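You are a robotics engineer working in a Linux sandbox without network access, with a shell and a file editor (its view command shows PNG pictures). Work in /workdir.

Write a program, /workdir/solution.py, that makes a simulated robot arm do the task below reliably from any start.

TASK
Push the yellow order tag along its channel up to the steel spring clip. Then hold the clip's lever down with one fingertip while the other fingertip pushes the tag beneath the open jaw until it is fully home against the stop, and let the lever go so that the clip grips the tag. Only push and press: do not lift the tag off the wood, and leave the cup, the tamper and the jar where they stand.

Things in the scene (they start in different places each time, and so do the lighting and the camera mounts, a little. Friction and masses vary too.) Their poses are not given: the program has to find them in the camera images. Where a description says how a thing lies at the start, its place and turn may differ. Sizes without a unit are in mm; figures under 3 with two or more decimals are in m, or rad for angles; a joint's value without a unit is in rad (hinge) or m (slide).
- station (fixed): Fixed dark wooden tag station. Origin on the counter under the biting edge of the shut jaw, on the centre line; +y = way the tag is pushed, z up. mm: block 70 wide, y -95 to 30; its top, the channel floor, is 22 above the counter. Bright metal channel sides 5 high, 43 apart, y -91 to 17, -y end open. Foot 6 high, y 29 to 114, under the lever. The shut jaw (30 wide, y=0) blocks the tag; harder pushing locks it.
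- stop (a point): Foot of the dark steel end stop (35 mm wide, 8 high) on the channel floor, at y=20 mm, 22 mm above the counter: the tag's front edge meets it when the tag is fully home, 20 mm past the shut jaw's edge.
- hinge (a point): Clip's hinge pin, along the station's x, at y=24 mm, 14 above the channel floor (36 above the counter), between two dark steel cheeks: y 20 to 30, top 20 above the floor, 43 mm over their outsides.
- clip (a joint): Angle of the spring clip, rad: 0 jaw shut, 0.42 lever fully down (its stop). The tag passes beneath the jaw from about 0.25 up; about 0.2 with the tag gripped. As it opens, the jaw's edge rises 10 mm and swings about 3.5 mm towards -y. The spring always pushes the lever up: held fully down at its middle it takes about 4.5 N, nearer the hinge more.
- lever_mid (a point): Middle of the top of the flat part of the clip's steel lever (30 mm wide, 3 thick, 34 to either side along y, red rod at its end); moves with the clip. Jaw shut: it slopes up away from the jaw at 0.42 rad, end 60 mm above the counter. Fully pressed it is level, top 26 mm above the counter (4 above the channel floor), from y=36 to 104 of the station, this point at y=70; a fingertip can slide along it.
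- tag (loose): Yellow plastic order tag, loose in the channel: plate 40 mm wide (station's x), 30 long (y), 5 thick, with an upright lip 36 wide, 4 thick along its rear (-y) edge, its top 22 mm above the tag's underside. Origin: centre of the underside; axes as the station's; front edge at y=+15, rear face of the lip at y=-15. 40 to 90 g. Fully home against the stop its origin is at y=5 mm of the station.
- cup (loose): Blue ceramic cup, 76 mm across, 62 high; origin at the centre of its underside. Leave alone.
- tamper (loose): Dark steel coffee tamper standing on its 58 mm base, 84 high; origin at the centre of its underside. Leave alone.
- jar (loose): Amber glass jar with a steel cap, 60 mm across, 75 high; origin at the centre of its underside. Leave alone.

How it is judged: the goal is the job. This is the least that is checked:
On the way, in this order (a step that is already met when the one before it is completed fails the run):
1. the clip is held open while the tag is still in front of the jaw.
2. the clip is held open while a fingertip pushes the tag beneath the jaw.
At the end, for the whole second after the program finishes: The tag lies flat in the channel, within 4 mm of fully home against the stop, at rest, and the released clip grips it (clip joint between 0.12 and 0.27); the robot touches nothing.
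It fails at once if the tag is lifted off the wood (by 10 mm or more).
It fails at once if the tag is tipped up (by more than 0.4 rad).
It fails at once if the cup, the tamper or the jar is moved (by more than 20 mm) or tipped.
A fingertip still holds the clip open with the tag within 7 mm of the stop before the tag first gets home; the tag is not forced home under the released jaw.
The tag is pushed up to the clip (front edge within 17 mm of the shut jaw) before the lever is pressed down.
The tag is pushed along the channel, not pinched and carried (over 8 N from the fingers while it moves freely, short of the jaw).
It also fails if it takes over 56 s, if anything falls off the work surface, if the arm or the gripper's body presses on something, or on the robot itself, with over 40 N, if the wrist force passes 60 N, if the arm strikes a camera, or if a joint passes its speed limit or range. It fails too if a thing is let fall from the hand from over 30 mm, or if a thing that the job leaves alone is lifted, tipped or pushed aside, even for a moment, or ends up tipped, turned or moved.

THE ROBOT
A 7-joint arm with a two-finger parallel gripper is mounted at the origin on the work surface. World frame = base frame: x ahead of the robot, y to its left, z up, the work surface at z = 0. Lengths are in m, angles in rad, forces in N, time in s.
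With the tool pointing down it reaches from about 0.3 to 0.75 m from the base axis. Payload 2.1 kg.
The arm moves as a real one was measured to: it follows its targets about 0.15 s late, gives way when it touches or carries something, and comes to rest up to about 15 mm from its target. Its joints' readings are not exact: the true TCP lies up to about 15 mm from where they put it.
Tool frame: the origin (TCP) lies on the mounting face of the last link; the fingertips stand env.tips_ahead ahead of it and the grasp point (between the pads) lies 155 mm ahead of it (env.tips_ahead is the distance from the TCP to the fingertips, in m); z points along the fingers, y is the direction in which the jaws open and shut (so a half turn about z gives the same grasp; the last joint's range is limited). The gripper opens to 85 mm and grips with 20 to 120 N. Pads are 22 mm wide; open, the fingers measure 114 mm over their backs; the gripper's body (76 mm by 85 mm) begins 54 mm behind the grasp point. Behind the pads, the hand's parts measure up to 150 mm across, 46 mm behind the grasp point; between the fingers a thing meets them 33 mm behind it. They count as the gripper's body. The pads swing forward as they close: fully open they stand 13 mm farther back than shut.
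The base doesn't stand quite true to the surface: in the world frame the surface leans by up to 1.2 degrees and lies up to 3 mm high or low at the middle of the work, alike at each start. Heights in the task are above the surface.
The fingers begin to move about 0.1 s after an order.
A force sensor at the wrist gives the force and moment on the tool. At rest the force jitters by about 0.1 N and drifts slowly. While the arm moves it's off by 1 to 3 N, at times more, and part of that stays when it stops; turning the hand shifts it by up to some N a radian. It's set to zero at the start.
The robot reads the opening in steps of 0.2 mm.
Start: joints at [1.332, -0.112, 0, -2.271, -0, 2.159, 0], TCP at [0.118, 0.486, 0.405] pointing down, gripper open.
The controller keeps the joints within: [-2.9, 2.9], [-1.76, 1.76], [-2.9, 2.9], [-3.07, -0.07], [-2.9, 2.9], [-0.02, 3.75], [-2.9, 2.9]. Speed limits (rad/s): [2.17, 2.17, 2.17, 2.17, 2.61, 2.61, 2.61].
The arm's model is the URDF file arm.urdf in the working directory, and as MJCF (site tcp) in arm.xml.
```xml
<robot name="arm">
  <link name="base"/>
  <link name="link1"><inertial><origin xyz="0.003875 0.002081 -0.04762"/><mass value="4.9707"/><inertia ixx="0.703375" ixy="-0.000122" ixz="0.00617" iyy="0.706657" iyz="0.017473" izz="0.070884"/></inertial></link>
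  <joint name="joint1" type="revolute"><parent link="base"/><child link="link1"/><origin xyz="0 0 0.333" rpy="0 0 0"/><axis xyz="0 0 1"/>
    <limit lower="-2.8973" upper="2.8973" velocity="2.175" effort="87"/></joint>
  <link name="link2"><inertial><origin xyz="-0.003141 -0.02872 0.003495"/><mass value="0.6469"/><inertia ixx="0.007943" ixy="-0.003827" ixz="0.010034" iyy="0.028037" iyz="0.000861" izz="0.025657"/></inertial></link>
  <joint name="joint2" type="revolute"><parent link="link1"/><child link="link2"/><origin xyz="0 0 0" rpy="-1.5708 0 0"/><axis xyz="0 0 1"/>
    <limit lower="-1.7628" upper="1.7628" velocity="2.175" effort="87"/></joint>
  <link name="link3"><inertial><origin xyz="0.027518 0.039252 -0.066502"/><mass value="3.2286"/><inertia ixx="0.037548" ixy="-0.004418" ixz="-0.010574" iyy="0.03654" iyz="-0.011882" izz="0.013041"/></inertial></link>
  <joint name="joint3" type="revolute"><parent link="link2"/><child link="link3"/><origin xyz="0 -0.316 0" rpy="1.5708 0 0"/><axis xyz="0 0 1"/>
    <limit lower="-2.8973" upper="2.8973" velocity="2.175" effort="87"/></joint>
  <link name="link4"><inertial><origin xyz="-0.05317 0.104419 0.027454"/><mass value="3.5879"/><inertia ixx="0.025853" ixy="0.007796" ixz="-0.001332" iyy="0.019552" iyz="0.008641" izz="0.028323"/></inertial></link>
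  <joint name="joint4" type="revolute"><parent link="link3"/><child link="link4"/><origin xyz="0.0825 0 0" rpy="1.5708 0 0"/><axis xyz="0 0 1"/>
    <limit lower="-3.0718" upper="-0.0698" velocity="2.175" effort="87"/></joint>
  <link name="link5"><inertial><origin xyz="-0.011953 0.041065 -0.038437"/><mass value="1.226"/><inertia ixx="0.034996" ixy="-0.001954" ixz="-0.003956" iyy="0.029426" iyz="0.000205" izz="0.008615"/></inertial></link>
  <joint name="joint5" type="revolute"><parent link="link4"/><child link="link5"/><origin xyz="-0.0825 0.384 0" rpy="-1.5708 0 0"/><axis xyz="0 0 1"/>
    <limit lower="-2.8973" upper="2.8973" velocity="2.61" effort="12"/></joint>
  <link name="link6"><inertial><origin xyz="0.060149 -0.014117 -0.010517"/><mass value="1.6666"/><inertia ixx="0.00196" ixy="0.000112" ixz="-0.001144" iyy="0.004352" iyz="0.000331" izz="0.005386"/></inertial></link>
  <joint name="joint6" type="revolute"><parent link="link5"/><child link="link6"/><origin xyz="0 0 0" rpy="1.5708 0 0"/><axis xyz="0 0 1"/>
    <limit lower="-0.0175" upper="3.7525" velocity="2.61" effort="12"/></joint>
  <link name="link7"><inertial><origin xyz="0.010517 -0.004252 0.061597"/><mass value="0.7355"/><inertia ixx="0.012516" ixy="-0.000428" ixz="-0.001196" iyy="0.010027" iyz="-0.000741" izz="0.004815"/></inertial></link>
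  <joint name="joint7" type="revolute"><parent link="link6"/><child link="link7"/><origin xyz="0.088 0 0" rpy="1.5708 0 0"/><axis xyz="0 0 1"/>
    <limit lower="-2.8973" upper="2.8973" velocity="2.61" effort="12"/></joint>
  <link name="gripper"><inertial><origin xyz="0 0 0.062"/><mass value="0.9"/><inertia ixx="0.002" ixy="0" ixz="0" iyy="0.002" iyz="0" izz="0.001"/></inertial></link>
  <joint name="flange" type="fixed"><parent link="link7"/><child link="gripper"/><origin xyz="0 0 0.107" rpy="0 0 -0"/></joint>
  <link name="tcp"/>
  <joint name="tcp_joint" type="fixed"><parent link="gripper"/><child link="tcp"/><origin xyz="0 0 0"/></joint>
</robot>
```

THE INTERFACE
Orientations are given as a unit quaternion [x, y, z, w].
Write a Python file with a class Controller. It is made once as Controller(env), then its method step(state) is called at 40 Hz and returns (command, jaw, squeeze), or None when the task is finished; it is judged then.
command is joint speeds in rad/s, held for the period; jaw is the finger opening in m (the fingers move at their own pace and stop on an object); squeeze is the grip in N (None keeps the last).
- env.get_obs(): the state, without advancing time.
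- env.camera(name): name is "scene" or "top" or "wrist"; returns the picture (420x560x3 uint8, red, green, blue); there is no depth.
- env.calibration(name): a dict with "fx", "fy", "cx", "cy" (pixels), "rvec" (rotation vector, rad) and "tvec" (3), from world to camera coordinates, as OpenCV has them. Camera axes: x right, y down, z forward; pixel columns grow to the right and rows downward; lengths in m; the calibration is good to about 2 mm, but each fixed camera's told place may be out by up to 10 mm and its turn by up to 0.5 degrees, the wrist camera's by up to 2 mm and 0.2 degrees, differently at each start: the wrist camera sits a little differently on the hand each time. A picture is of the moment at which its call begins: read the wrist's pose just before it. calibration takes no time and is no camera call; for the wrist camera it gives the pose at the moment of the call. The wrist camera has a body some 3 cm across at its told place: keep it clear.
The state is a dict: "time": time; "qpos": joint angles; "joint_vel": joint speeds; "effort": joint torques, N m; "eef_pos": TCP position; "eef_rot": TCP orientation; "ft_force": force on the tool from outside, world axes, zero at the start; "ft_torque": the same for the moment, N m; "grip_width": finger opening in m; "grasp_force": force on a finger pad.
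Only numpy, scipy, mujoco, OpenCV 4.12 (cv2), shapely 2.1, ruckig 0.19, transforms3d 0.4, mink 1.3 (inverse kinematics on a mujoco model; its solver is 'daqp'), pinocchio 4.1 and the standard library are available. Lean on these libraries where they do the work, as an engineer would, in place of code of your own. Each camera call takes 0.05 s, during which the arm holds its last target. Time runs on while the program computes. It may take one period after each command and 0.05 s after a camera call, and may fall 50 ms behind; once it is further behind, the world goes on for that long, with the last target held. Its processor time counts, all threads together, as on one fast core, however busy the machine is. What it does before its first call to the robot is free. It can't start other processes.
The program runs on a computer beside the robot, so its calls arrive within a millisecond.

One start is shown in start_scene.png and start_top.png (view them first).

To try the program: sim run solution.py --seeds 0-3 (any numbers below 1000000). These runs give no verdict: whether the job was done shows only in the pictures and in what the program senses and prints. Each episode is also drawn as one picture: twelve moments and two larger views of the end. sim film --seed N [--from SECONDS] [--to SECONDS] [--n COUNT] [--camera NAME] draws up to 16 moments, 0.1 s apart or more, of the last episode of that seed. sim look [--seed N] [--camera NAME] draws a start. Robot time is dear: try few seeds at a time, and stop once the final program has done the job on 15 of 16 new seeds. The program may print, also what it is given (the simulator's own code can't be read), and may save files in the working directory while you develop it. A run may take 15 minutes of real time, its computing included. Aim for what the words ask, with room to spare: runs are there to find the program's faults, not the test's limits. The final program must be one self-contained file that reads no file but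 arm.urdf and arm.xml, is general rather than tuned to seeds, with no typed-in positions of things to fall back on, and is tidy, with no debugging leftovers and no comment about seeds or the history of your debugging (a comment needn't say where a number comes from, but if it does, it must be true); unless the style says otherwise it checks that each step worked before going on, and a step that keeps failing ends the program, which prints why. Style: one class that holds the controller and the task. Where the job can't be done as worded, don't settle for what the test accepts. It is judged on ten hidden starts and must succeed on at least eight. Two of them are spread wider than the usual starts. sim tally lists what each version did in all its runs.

View /workdir/start_scene.png

View /workdir/start_top.png

```bash
cd /workdir; ls -la; cat arm.xml; sim --help; nproc; which python python3
```

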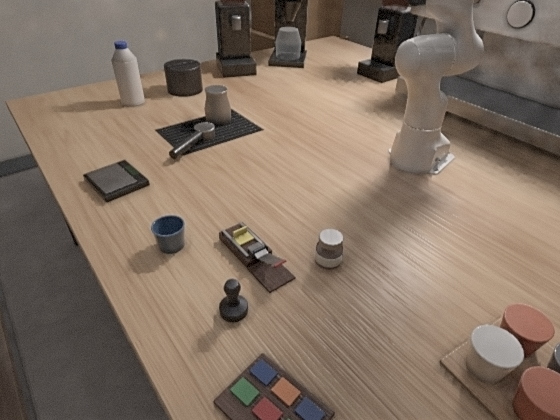

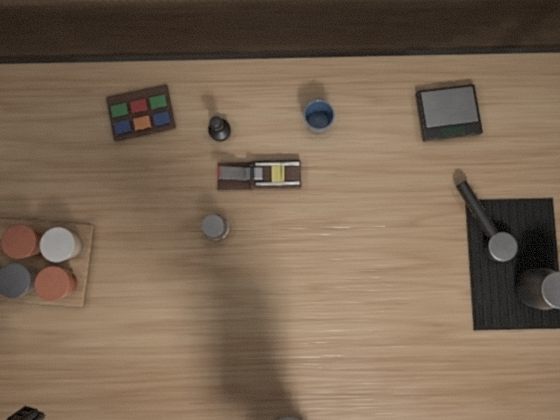

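```text
total 648
drwxr-xr-x  3 agent agent   4096 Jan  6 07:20 .
drwxr-xr-x 23 root  root    4096 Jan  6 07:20 ..
-rw-r--r--  1 agent agent   3558 Jan  1  1970 arm.urdf
-rw-r--r--  1 agent agent   2530 Jan  1  1970 arm.xml
drwxr-xr-x  2 agent agent   4096 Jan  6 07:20 pics
-rw-r--r--  1 agent agent 349515 Jan  1  1970 start_scene.png
-rw-r--r--  1 agent agent 290430 Jan  1  1970 start_top.png
<mujoco model="arm">
  <compiler angle="radian" eulerseq="XYZ"/>
  <worldbody>
    <body name="link1" pos="0 0 0.333" euler="0 0 0">
      <joint name="joint1" axis="0 0 1" range="-2.8973 2.8973" armature="0.135"/>
      <inertial pos="0.003875 0.002081 -0.04762" mass="4.9707" fullinertia="0.703375 0.706657 0.070884 -0.000122 0.00617 0.017473"/>
      <body name="link2" pos="0 0 0" euler="-1.5708 0 0">
        <joint name="joint2" axis="0 0 1" range="-1.7628 1.7628" armature="0.271"/>
        <inertial pos="-0.003141 -0.02872 0.003495" mass="0.6469" fullinertia="0.007943 0.028037 0.025657 -0.003827 0.010034 0.000861"/>
        <body name="link3" pos="0 -0.316 0" euler="1.5708 0 0">
          <joint name="joint3" axis="0 0 1" range="-2.8973 2.8973" armature="0.0984"/>
          <inertial pos="0.027518 0.039252 -0.066502" mass="3.2286" fullinertia="0.037548 0.03654 0.013041 -0.004418 -0.010574 -0.011882"/>
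          <body name="link4" pos="0.0825 0 0" euler="1.5708 0 0">
            <joint name="joint4" axis="0 0 1" range="-3.0718 -0.0698" armature="0.0771"/>
            <inertial pos="-0.05317 0.104419 0.027454" mass="3.5879" fullinertia="0.025853 0.019552 0.028323 0.007796 -0.001332 0.008641"/>
            <body name="link5" pos="-0.0825 0.384 0" euler="-1.5708 0 0">
              <joint name="joint5" axis="0 0 1" range="-2.8973 2.8973" armature="0.0378"/>
              <inertial pos="-0.011953 0.041065 -0.038437" mass="1.226" fullinertia="0.034996 0.029426 0.008615 -0.001954 -0.003956 0.000205"/>
              <body name="link6" pos="0 0 0" euler="1.5708 0 0">
                <joint name="joint6" axis="0 0 1" range="-0.0175 3.7525" armature="0.0402"/>
                <inertial pos="0.060149 -0.014117 -0.010517" mass="1.6666" fullinertia="0.00196 0.004352 0.005386 0.000112 -0.001144 0.000331"/>
                <body name="link7" pos="0.088 0 0" euler="1.5708 0 0">
                  <joint name="joint7" axis="0 0 1" range="-2.8973 2.8973" armature="0.0228"/>
                  <inertial pos="0.010517 -0.004252 0.061597" mass="0.7355" fullinertia="0.012516 0.010027 0.004815 -0.000428 -0.001196 -0.000741"/>
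                  <body name="gripper" pos="0 0 0.107" euler="0 0 -0">
                    <inertial pos="0 0 0.062" mass="0.9" diaginertia="0.002 0.002 0.001"/>
                    <site name="tcp" pos="0 0 0"/>
                  </body>
                </body>
              </body>
            </body>
          </body>
        </body>
      </body>
    </body>
  </worldbody>
</mujoco>usage: sim [-h] {run,look,film,tally} ...

positional arguments:
  {run,look,film,tally}

options:
  -h, --help            show this help message and exit
4
/bin/python
/bin/python3
```

```bash
cd /workdir; for c in run look film tally; do sim $c --help; done; ls pics; python -c "import cv2,mujoco,mink;print(mujoco.__version__)"; python -c "import matplotlib; print('mpl')"; sim tally
```

```bash
cd /workdir; for s in 0 1 2 3 4 5; do for c in top; do sim look --seed $s --camera $c; done; done; sim look --seed 0 --camera wrist; ls pics
```

```text
usage: sim run [-h] [--seeds SEEDS] [--film] program

positional arguments:
  program

options:
  -h, --help     show this help message and exit
  --seeds SEEDS
  --film
usage: sim look [-h] [--seed SEED] [--camera CAMERA]

options:
  -h, --help       show this help message and exit
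  --seed SEED
  --camera CAMERA
usage: sim film [-h] [--seed SEED] [--from START] [--to STOP] [--n N]
                [--camera CAMERA]

options:
  -h, --help       show this help message and exit
  --seed SEED
  --from START
  --to STOP
  --n N
  --camera CAMERA
usage: sim tally [-h] [program]

positional arguments:
  program

options:
  -h, --help  show this help message and exit
3.10.0
no runs yet
Traceback (most recent call last):
  File "<string>", line 1, in <module>
    import matplotlib; print('mpl')
    ^^^^^^^^^^^^^^^^^
ModuleNotFoundError: No module named 'matplotlib'
```

```text
picture: /workdir/pics/look_1.png
picture: /workdir/pics/look_2.png
picture: /workdir/pics/look_3.png
picture: /workdir/pics/look_4.png
picture: /workdir/pics/look_5.png
picture: /workdir/pics/look_6.png
picture: /workdir/pics/look_7.png
look_1.png
look_2.png
look_3.png
look_4.png
look_5.png
look_6.png
look_7.png
```

```bash
cd /workdir; python -c "
import cv2,numpy as np
im=[cv2.imread(f'pics/look_{i}.png') for i in range(1,7)]
print(im[0].shape)
cv2.imwrite('m.png',np.vstack([np.hstack(im[:3]),np.hstack(im[3:])]))"
```

View /workdir/m.png

View /workdir/pics/look_7.png

```text
(420, 560, 3)
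```

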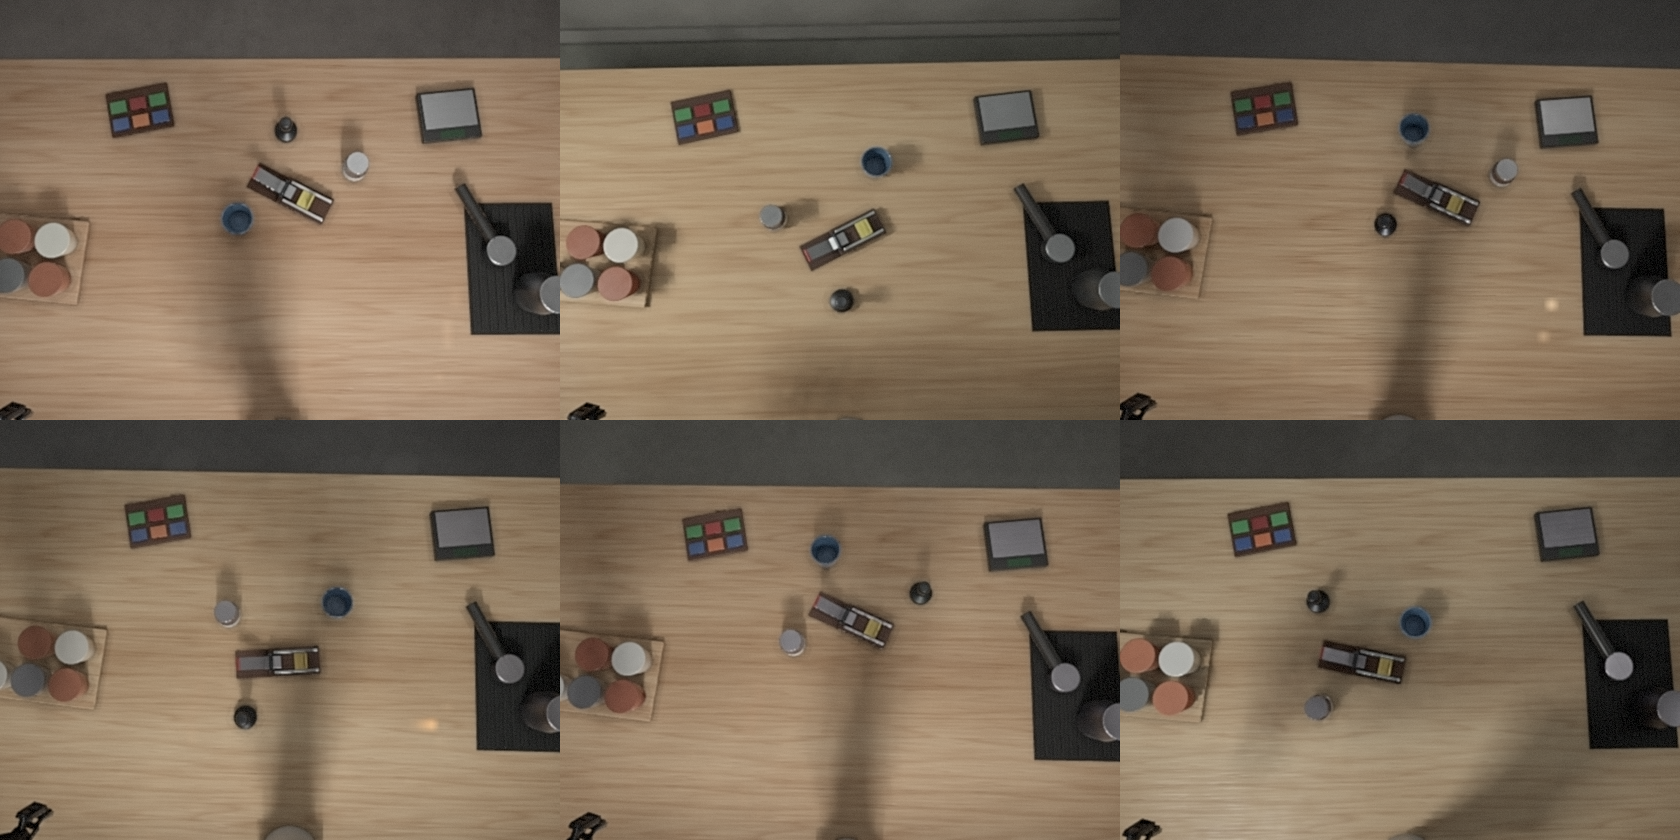

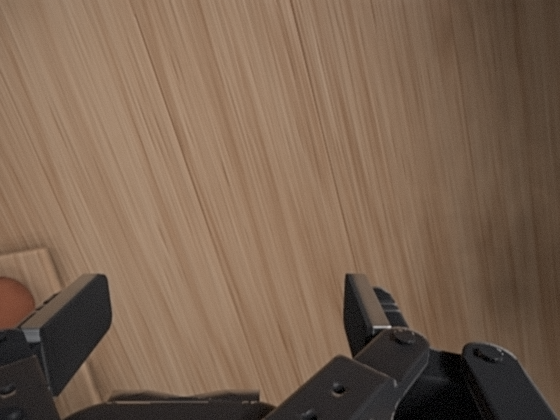

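```bash
cd /workdir; mkdir -p d; cat > grab.py <<'E'
import numpy as np, pickle, time, os
class Controller:
    def __init__(s, env): s.env=env
    def step(s, st):
        d={'st':st}
        for c in ('top','scene','wrist'):
            d[c]=(s.env.camera(c), s.env.calibration(c))
        print(st, s.env.tips_ahead, {c:d[c][1] for c in ('top','scene','wrist')}, [a for a in dir(s.env) if a[0]!='_'])
        pickle.dump(d,open(f'/workdir/d/start_{time.time_ns()}.pk','wb'))
        return None
E
time sim run grab.py --seeds 0-1; ls d pics
```

```text
seed 0: ran (1.45 s)
  peaks (forces smoothed over 0.04 s; joint_speed as a share of its limit): {'wrist_N': 0.07, 'joint_speed': 0.0}
  printed:
    {'time': 0.0, 'qpos': array([ 1.33198608e+00, -1.09815079e-01,  2.63671119e-05, -2.27053134e+00,
           -1.06731067e-07,  2.15923019e+00,  2.58498150e-05]), 'joint_vel': array([-0.00117412, -0.00091493, -0.00076149, -0.00038442,  0.00078406,
            0.00146933,  0.00022797]), 'effort': array([ -0.05882425, -26.23939138,  -0.16840098,  22.71925021,
             0.581261  ,   2.51718764,  -0.05464119]), 'eef_pos': array([0.11830889, 0.48601209, 0.40394662]), 'eef_rot': array([ 7.86303287e-01,  6.17840261e-01, -5.83319831e-04,  4.60263719e-04]), 'ft_force': array([0., 0., 0.]), 'ft_torque': array([-0.00186037, -0.00120336, -0.00279829]), 'grasp_force': 0.0, 'grip_width': 0.085462} 0.1734 {'top': {'fx': 484.19835424720856, 'fy': 484.19835424720856, 'cx': 288.6340635183944, 'cy': 206.69396215077242, 'rvec': array([ 2.14947559, -2.16939942,  0.15882723]), 'tvec': array([-0.01037398,  0.57208285,  1.12247538])}, 'scene': {'fx': 391.8840744476867, 'fy': 391.8840744476867, 'cx': 278.428442934951, 'cy': 208.78273817164035, 'rvec': array([ 0.79997951,  2.49608219, -1.17443413]), 'tvec': array([ 0.44640904, -0.16459947,  1.25349967])}, 'wrist': {'fx': 388.908781099408, 'fy': 388.908781099408, 'cx': 283.6317260396474, 'cy': 208.92893568824317, 'rvec': array([-0.36804922, -3.0600364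 , -0.41486308]), 'tvec': array([-0.02147606, -0.51565095,  0.24391515])}} ['MotionError', 'calibration', 'camera', 'get_obs', 'tips_ahead']
seed 1: ran (1.45 s)
  peaks (forces smoothed over 0.04 s; joint_speed as a share of its limit): {'wrist_N': 0.07, 'joint_speed': 0.0}
  printed:
    {'time': 0.0, 'qpos': array([ 1.33200266e+00, -1.09799885e-01,  3.24631876e-06, -2.27054784e+00,
            4.57661335e-06,  2.15927404e+00, -6.91965391e-06]), 'joint_vel': array([-0.00098051, -0.00042324,  0.00176445,  0.00076093,  0.00095025,
            0.00046438,  0.00060728]), 'effort': array([ -0.05808244, -26.23387157,  -0.16574741,  22.72582092,
             0.58617797,   2.51930763,  -0.05472762]), 'eef_pos': array([0.11831238, 0.4860129 , 0.4039354 ]), 'eef_rot': array([ 7.86295949e-01,  6.17849607e-01, -5.80535382e-04,  4.53970054e-04]), 'ft_force': array([0., 0., 0.]), 'ft_torque': array([ 0.00276138, -0.00631792,  0.00186922]), 'grasp_force': 0.0, 'grip_width': 0.085462} 0.1734 {'top': {'fx': 484.19835424720856, 'fy': 484.19835424720856, 'cx': 288.6340635183944, 'cy': 206.69396215077242, 'rvec': array([ 2.13015765, -2.17195549,  0.16068063]), 'tvec': array([0.01476071, 0.56263077, 1.13808084])}, 'scene': {'fx': 391.8840744476867, 'fy': 391.8840744476867, 'cx': 278.428442934951, 'cy': 208.78273817164035, 'rvec': array([ 0.83067776,  2.4732764 , -1.17993931]), 'tvec': array([ 0.43841202, -0.18575196,  1.2250063 ])}, 'wrist': {'fx': 388.908781099408, 'fy': 388.908781099408, 'cx': 283.6317260396474, 'cy': 208.92893568824317, 'rvec': array([-0.36804922, -3.0600364 , -0.41486308]), 'tvec': array([-0.02147436, -0.51565101,  0.2439161 ])}} ['MotionError', 'calibration', 'camera', 'get_obs', 'tips_ahead']
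2 run
d:
start_1799220146369645987.pk
start_1799220146450354274.pk

pics:
look_1.png
look_2.png
look_3.png
look_4.png
look_5.png
look_6.png
look_7.png

real	0m1.894s
user	0m0.023s
sys	0m0.008s
```

```bash
cd /workdir; cat > t.py <<'E'
import pickle,glob,numpy as np,cv2
from scipy.spatial.transform import Rotation as R
np.set_printoptions(precision=4,suppress=True)
for f in sorted(glob.glob('d/start*')):
    d=pickle.load(open(f,'rb'));st=d['st']
    Rt=R.from_quat(st['eef_rot']).as_matrix()
    for c in ('top','scene','wrist'):
        k=d[c][1];Rc=R.from_rotvec(k['rvec']).as_matrix();p=-Rc.T@k['tvec'];print(c,p)
    print(Rt);print(Rt.T@(p-st['eef_pos']));print(Rt.T@Rc.T)
    cv2.imwrite('m.png',cv2.resize(np.hstack([d['top'][0][130:280,200:380,::-1]]),None,fx=5,fy=5,interpolation=cv2.INTER_CUBIC))
E
python t.py
```

View /workdir/m.png

```text
top [0.3963 0.014  1.2061]
scene [0.9972 0.5858 0.6243]
wrist [0.0817 0.4248 0.3724]
[[ 0.2365  0.9716 -0.0004]
 [ 0.9716 -0.2365 -0.0014]
 [-0.0015 -0.     -1.    ]]
[-0.068  -0.0211  0.0316]
[[ 0.0006  0.9635  0.2676]
 [-1.      0.0006 -0.0002]
 [-0.0004 -0.2676  0.9635]]
top [0.4187 0.0017 1.1883]
scene [0.9929 0.6066 0.6662]
wrist [0.0817 0.4249 0.3724]
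[[ 0.2365  0.9716 -0.0003]
 [ 0.9716 -0.2365 -0.0014]
 [-0.0015  0.     -1.    ]]
[-0.068  -0.0211  0.0317]
[[ 0.0005  0.9635  0.2676]
 [-1.      0.0006 -0.0002]
 [-0.0004 -0.2676  0.9635]]
```

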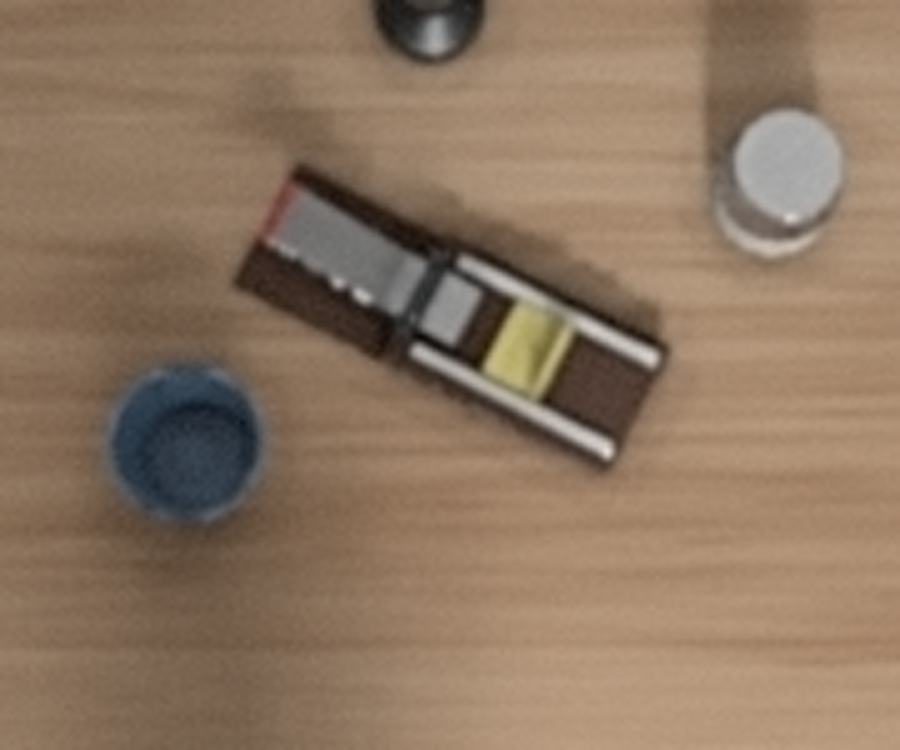

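```bash
cd /workdir; cat > coarse.py <<'E'
import numpy as np, cv2
from scipy.spatial.transform import Rotation
def project(cal, pts):
    pc = Rotation.from_rotvec(cal['rvec']).apply(pts.reshape(-1,3)) + cal['tvec']
    uv = pc[:, :2] / pc[:, 2:] * [cal['fx'], cal['fy']] + [cal['cx'], cal['cy']]
    return uv.reshape(pts.shape[:-1]+(2,))
def coarse(img, cal):
    res=0.003
    xs=np.arange(0.15,0.90,res); ys=np.arange(-0.55,0.55,res)
    X,Y=np.meshgrid(xs,ys,indexing='ij')
    uv=project(cal,np.stack([X,Y,np.full_like(X,0.022)],-1)).astype(np.float32)
    flat=cv2.remap(img,uv[...,0],uv[...,1],cv2.INTER_LINEAR,borderMode=cv2.BORDER_REPLICATE).astype(np.float32)+10
    light=np.log(flat.mean(2))
    yellow=np.log(flat[...,1]**2/(flat[...,0]*flat[...,2]))
    g=np.arange(-44,45)*res
    A,B=np.meshgrid(g,g,indexing='ij')
    out=[]
    for yaw in np.radians(np.arange(-180,180,4)):
        x=np.abs(A*np.cos(yaw)+B*np.sin(yaw))*1000; y=(-A*np.sin(yaw)+B*np.cos(yaw))*1000
        block=(x<35)&(y>-95)&(y<114)
        ring=(x<47)&(y>-107)&(y<126)&~block
        rails=(x>21.5)&(x<28)&(y>-91)&(y<17)
        chan=(x<20)&(y>-80)&(y<0)
        dark=block&~rails&~((x<21.5)&(y>-75))|((x<20)&(y>-95)&(y<-75))
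        k=(ring/ring.sum()*.6+rails/rails.sum()*.4-dark/dark.sum()).astype(np.float32)
        ky=(chan/chan.sum()-ring/ring.sum()).astype(np.float32)
        sc=cv2.filter2D(light,-1,k)+2*cv2.filter2D(yellow,-1,ky)
        i,j=np.unravel_index(sc.argmax(),sc.shape)
        out.append((sc[i,j],xs[i],ys[j],yaw))
    return sorted(out,reverse=True)
if __name__=='__main__':
    import pickle,glob,time
    cal=pickle.load(open(sorted(glob.glob('d/start*'))[0],'rb'))['top'][1]
    for f in [f'pics/look_{i}.png' for i in range(1,7)]+['start_top.png']:
        t=time.process_time();o=coarse(cv2.imread(f)[...,::-1].copy(),cal);b=o[0]
        print(np.round(b,3),np.round([r for r in o if abs(np.sin((r[3]-b[3])/2))>.3][0],3),np.round([r for r in o if np.hypot(r[1]-b[1],r[2]-b[2])>.1][:1],3),time.process_time()-t)
E
python coarse.py
cat > probe.py <<'E'
import numpy as np, pickle, time, mujoco, cv2
from scipy.spatial.transform import Rotation
E
sed -n '3,/return sorted/p' coarse.py >> probe.py
cat >> probe.py <<'E'
DT=0.025
class Controller:
    def __init__(s, env):
        s.env=env; s.m=mujoco.MjModel.from_xml_path('arm.xml'); s.d=mujoco.MjData(s.m); s.g=s.run(); s.log=[]; s.pics=[]; s.jaw=0.085
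    def fk(s,q):
        s.d.qpos[:]=q; mujoco.mj_kinematics(s.m,s.d); mujoco.mj_comPos(s.m,s.d)
        J=np.zeros((6,7)); mujoco.mj_jacSite(s.m,s.d,J[:3],J[3:],0)
        return s.d.site_xpos[0].copy(), s.d.site_xmat[0].reshape(3,3).copy(), J
    def ik(s,p,R,q):
        q=q.copy()
        for _ in range(30):
            p0,R0,J=s.fk(q); e=np.r_[p-p0,Rotation.from_matrix(R@R0.T).as_rotvec()]
            J[:,2]=0
            q+=np.clip(np.linalg.pinv(J)@e,-.3,.3)
        return q
    def step(s,st):
        s.st=st
        try: v=next(s.g)
        except StopIteration:
            pickle.dump((s.log,s.pics),open(f'/workdir/d/probe_{time.time_ns()}.pk','wb')); return None
        s.q=s.q+v*DT
        s.log.append((st,s.q.copy(),s.jaw))
        return v,s.jaw,20
    def go(s,p,R,T,w=0.8):
        q0=s.q.copy(); q1=s.ik(p,R,q0); n=int(T/DT)
        for i in range(1,n+1):
            u=i/n; u=u**3*(10-15*u+6*u*u)
            yield (q0+(q1-q0)*u-s.q)/DT
        for i in range(int(w/DT)): yield np.zeros(7)
        print(round(s.st['time'],2),'err',np.round((s.st['eef_pos']-p)*1000,1),np.round(s.st['qpos']-s.q,4),np.round(s.st['ft_force'],1),s.st['grip_width'])
    def snap(s):
        st=s.env.get_obs(); c=s.env.calibration('wrist'); s.pics.append((st,c,s.env.camera('wrist')))
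    def run(s):
        s.q=s.st['qpos'].copy()
        _,x,y,yaw=coarse(s.env.camera('top'),s.env.calibration('top'))[0]
        print(x,y,yaw,s.env.get_obs()['time'])
        S=Rotation.from_euler('z',yaw).as_matrix(); R=S@np.diag([1,-1,-1.]); o=np.array([x,y,0])
        P=lambda a,b,c:o+S@np.array([a,b,c+0.1734])
        yield from s.go(P(0,-.02,.16),R,3); s.snap()
        yield from s.go(P(0,-.02,.10),R,1); s.snap()
        yield from s.go(P(-.03,-.02,.10),R,1); s.snap()
        yield from s.go(P(0,0,.08),R,1); s.snap()
        s.jaw=0
        yield from s.go(P(0,-.06,.08),R,3); s.snap()
        yield from s.go(P(0,-.03,.08),R,2); s.snap()
E
sim run probe.py --seeds 0-1
```

```text
[ 0.959  0.597 -0.01  -0.489] [0.904 0.888 0.329 1.606] [[0.904 0.888 0.329 1.606]] 0.858808985
[ 0.865  0.891  0.32  -1.536] [ 0.831  0.819  0.398 -2.932] [[ 0.831  0.819  0.398 -2.932]] 0.8166110289999999
[ 0.867  0.894  0.416 -1.606] [0.852 0.897 0.416 1.606] [[ 0.731  0.585 -0.073 -0.419]] 0.8175599170000001
[1.078 0.864 0.281 1.606] [ 0.776  0.876  0.386 -1.676] [[ 0.776  0.876  0.386 -1.676]] 0.7930656609999995
[ 0.805  0.894  0.299 -1.606] [0.789 0.897 0.299 1.606] [[ 0.694  0.822  0.371 -2.862]] 0.7969386820000004
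[ 0.966  0.888  0.425 -1.606] [0.937 0.888 0.326 1.606] [[ 0.906  0.48   0.113 -0.209]] 0.7989431849999997
[0.818 0.894 0.338 1.536] [ 0.816  0.897  0.332 -1.606] [[0.743 0.651 0.068 0.   ]] 0.8099015650000005
seed 0: ran (18.04 s, 0.59 s of it while the program computed)
  peaks (forces smoothed over 0.04 s; joint_speed as a share of its limit): {'wrist_N': 0.98, 'joint_speed': 0.4}
  printed:
    0.6060000000000004 -0.02799999999999958 -0.4886921905584123 0.6417
    4.44 err [-5.   0.   0.4] [ 0.0147 -0.0121 -0.0158 -0.0136  0.     -0.0104 -0.0226] [ 3.6 -6.7 -0.1] 0.084943
    6.29 err [ 0.7 -0.5 -0.6] [ 0.0146  0.0051 -0.0158  0.0108  0.     -0.0235 -0.0222] [ 3.5 -6.9 -0.1] 0.084943
    8.14 err [ 3.9 -2.3 -2.8] [-0.0039  0.0173  0.0002  0.0234  0.     -0.027  -0.0243] [ 3.7 -6.8 -0. ] 0.084943
    9.99 err [-3.7 -2.1 -0. ] [-0.0042 -0.0081  0.0004 -0.0112  0.     -0.0043 -0.0245] [ 3.5 -6.7  0. ] 0.084943
    13.84 err [ 4.8  1.1 -3.5] [ 0.0038  0.0196 -0.0008  0.026   0.     -0.0267  0.0195] [ 3.6 -6.9 -0.1] 0.0
    16.69 err [-3.6 -1.9 -0.3] [-0.0053 -0.0069  0.0016 -0.0097  0.     -0.0061 -0.0244] [ 3.4 -6.6 -0.1] 0.0
seed 1: ran (18.05 s, 0.6 s of it while the program computed)
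  peaks (forces smoothed over 0.04 s; joint_speed as a share of its limit): {'wrist_N': 1.03, 'joint_speed': 0.54}
  printed:
    0.8910000000000007 0.32000000000000073 -1.53588974175501 0.65
    4.45 err [-134.   -48.7   10.7] [ 0.0051 -0.0248 -0.0156 -0.049  -0.      0.026  -0.0223] [-4.6  4.8  0.2] 0.084943
    6.3 err [-134.   -48.7   70.7] [ 0.0051 -0.0248 -0.0155 -0.0488 -0.      0.026  -0.0223] [-4.4  4.8  0.1] 0.084943
    8.15 err [-141.1  -57.5   70.7] [ 0.0017 -0.0247 -0.009  -0.0487 -0.      0.0258 -0.0227] [-4.4  4.6  0.4] 0.084943
    10.0 err [-152.5  -53.7   90.7] [ 0.0039 -0.0247 -0.009  -0.0487 -0.      0.0258  0.0143] [-4.3  4.9  0.3] 0.084943
    13.85 err [-97.4 -38.5  90.7] [ 0.0012 -0.0246 -0.009  -0.0485  0.      0.0258 -0.0063] [-4.4  4.7  0.3] 0.0
    16.7 err [-125.4  -44.8   90.7] [ 0.0047 -0.0246 -0.0091 -0.0486 -0.      0.0258  0.0043] [-4.6  4.8  0.2] 0.0
seed 0 drawn, picture: /workdir/pics/film_4_0.png
seed 1 drawn, picture: /workdir/pics/film_4_1.png
2 run
```

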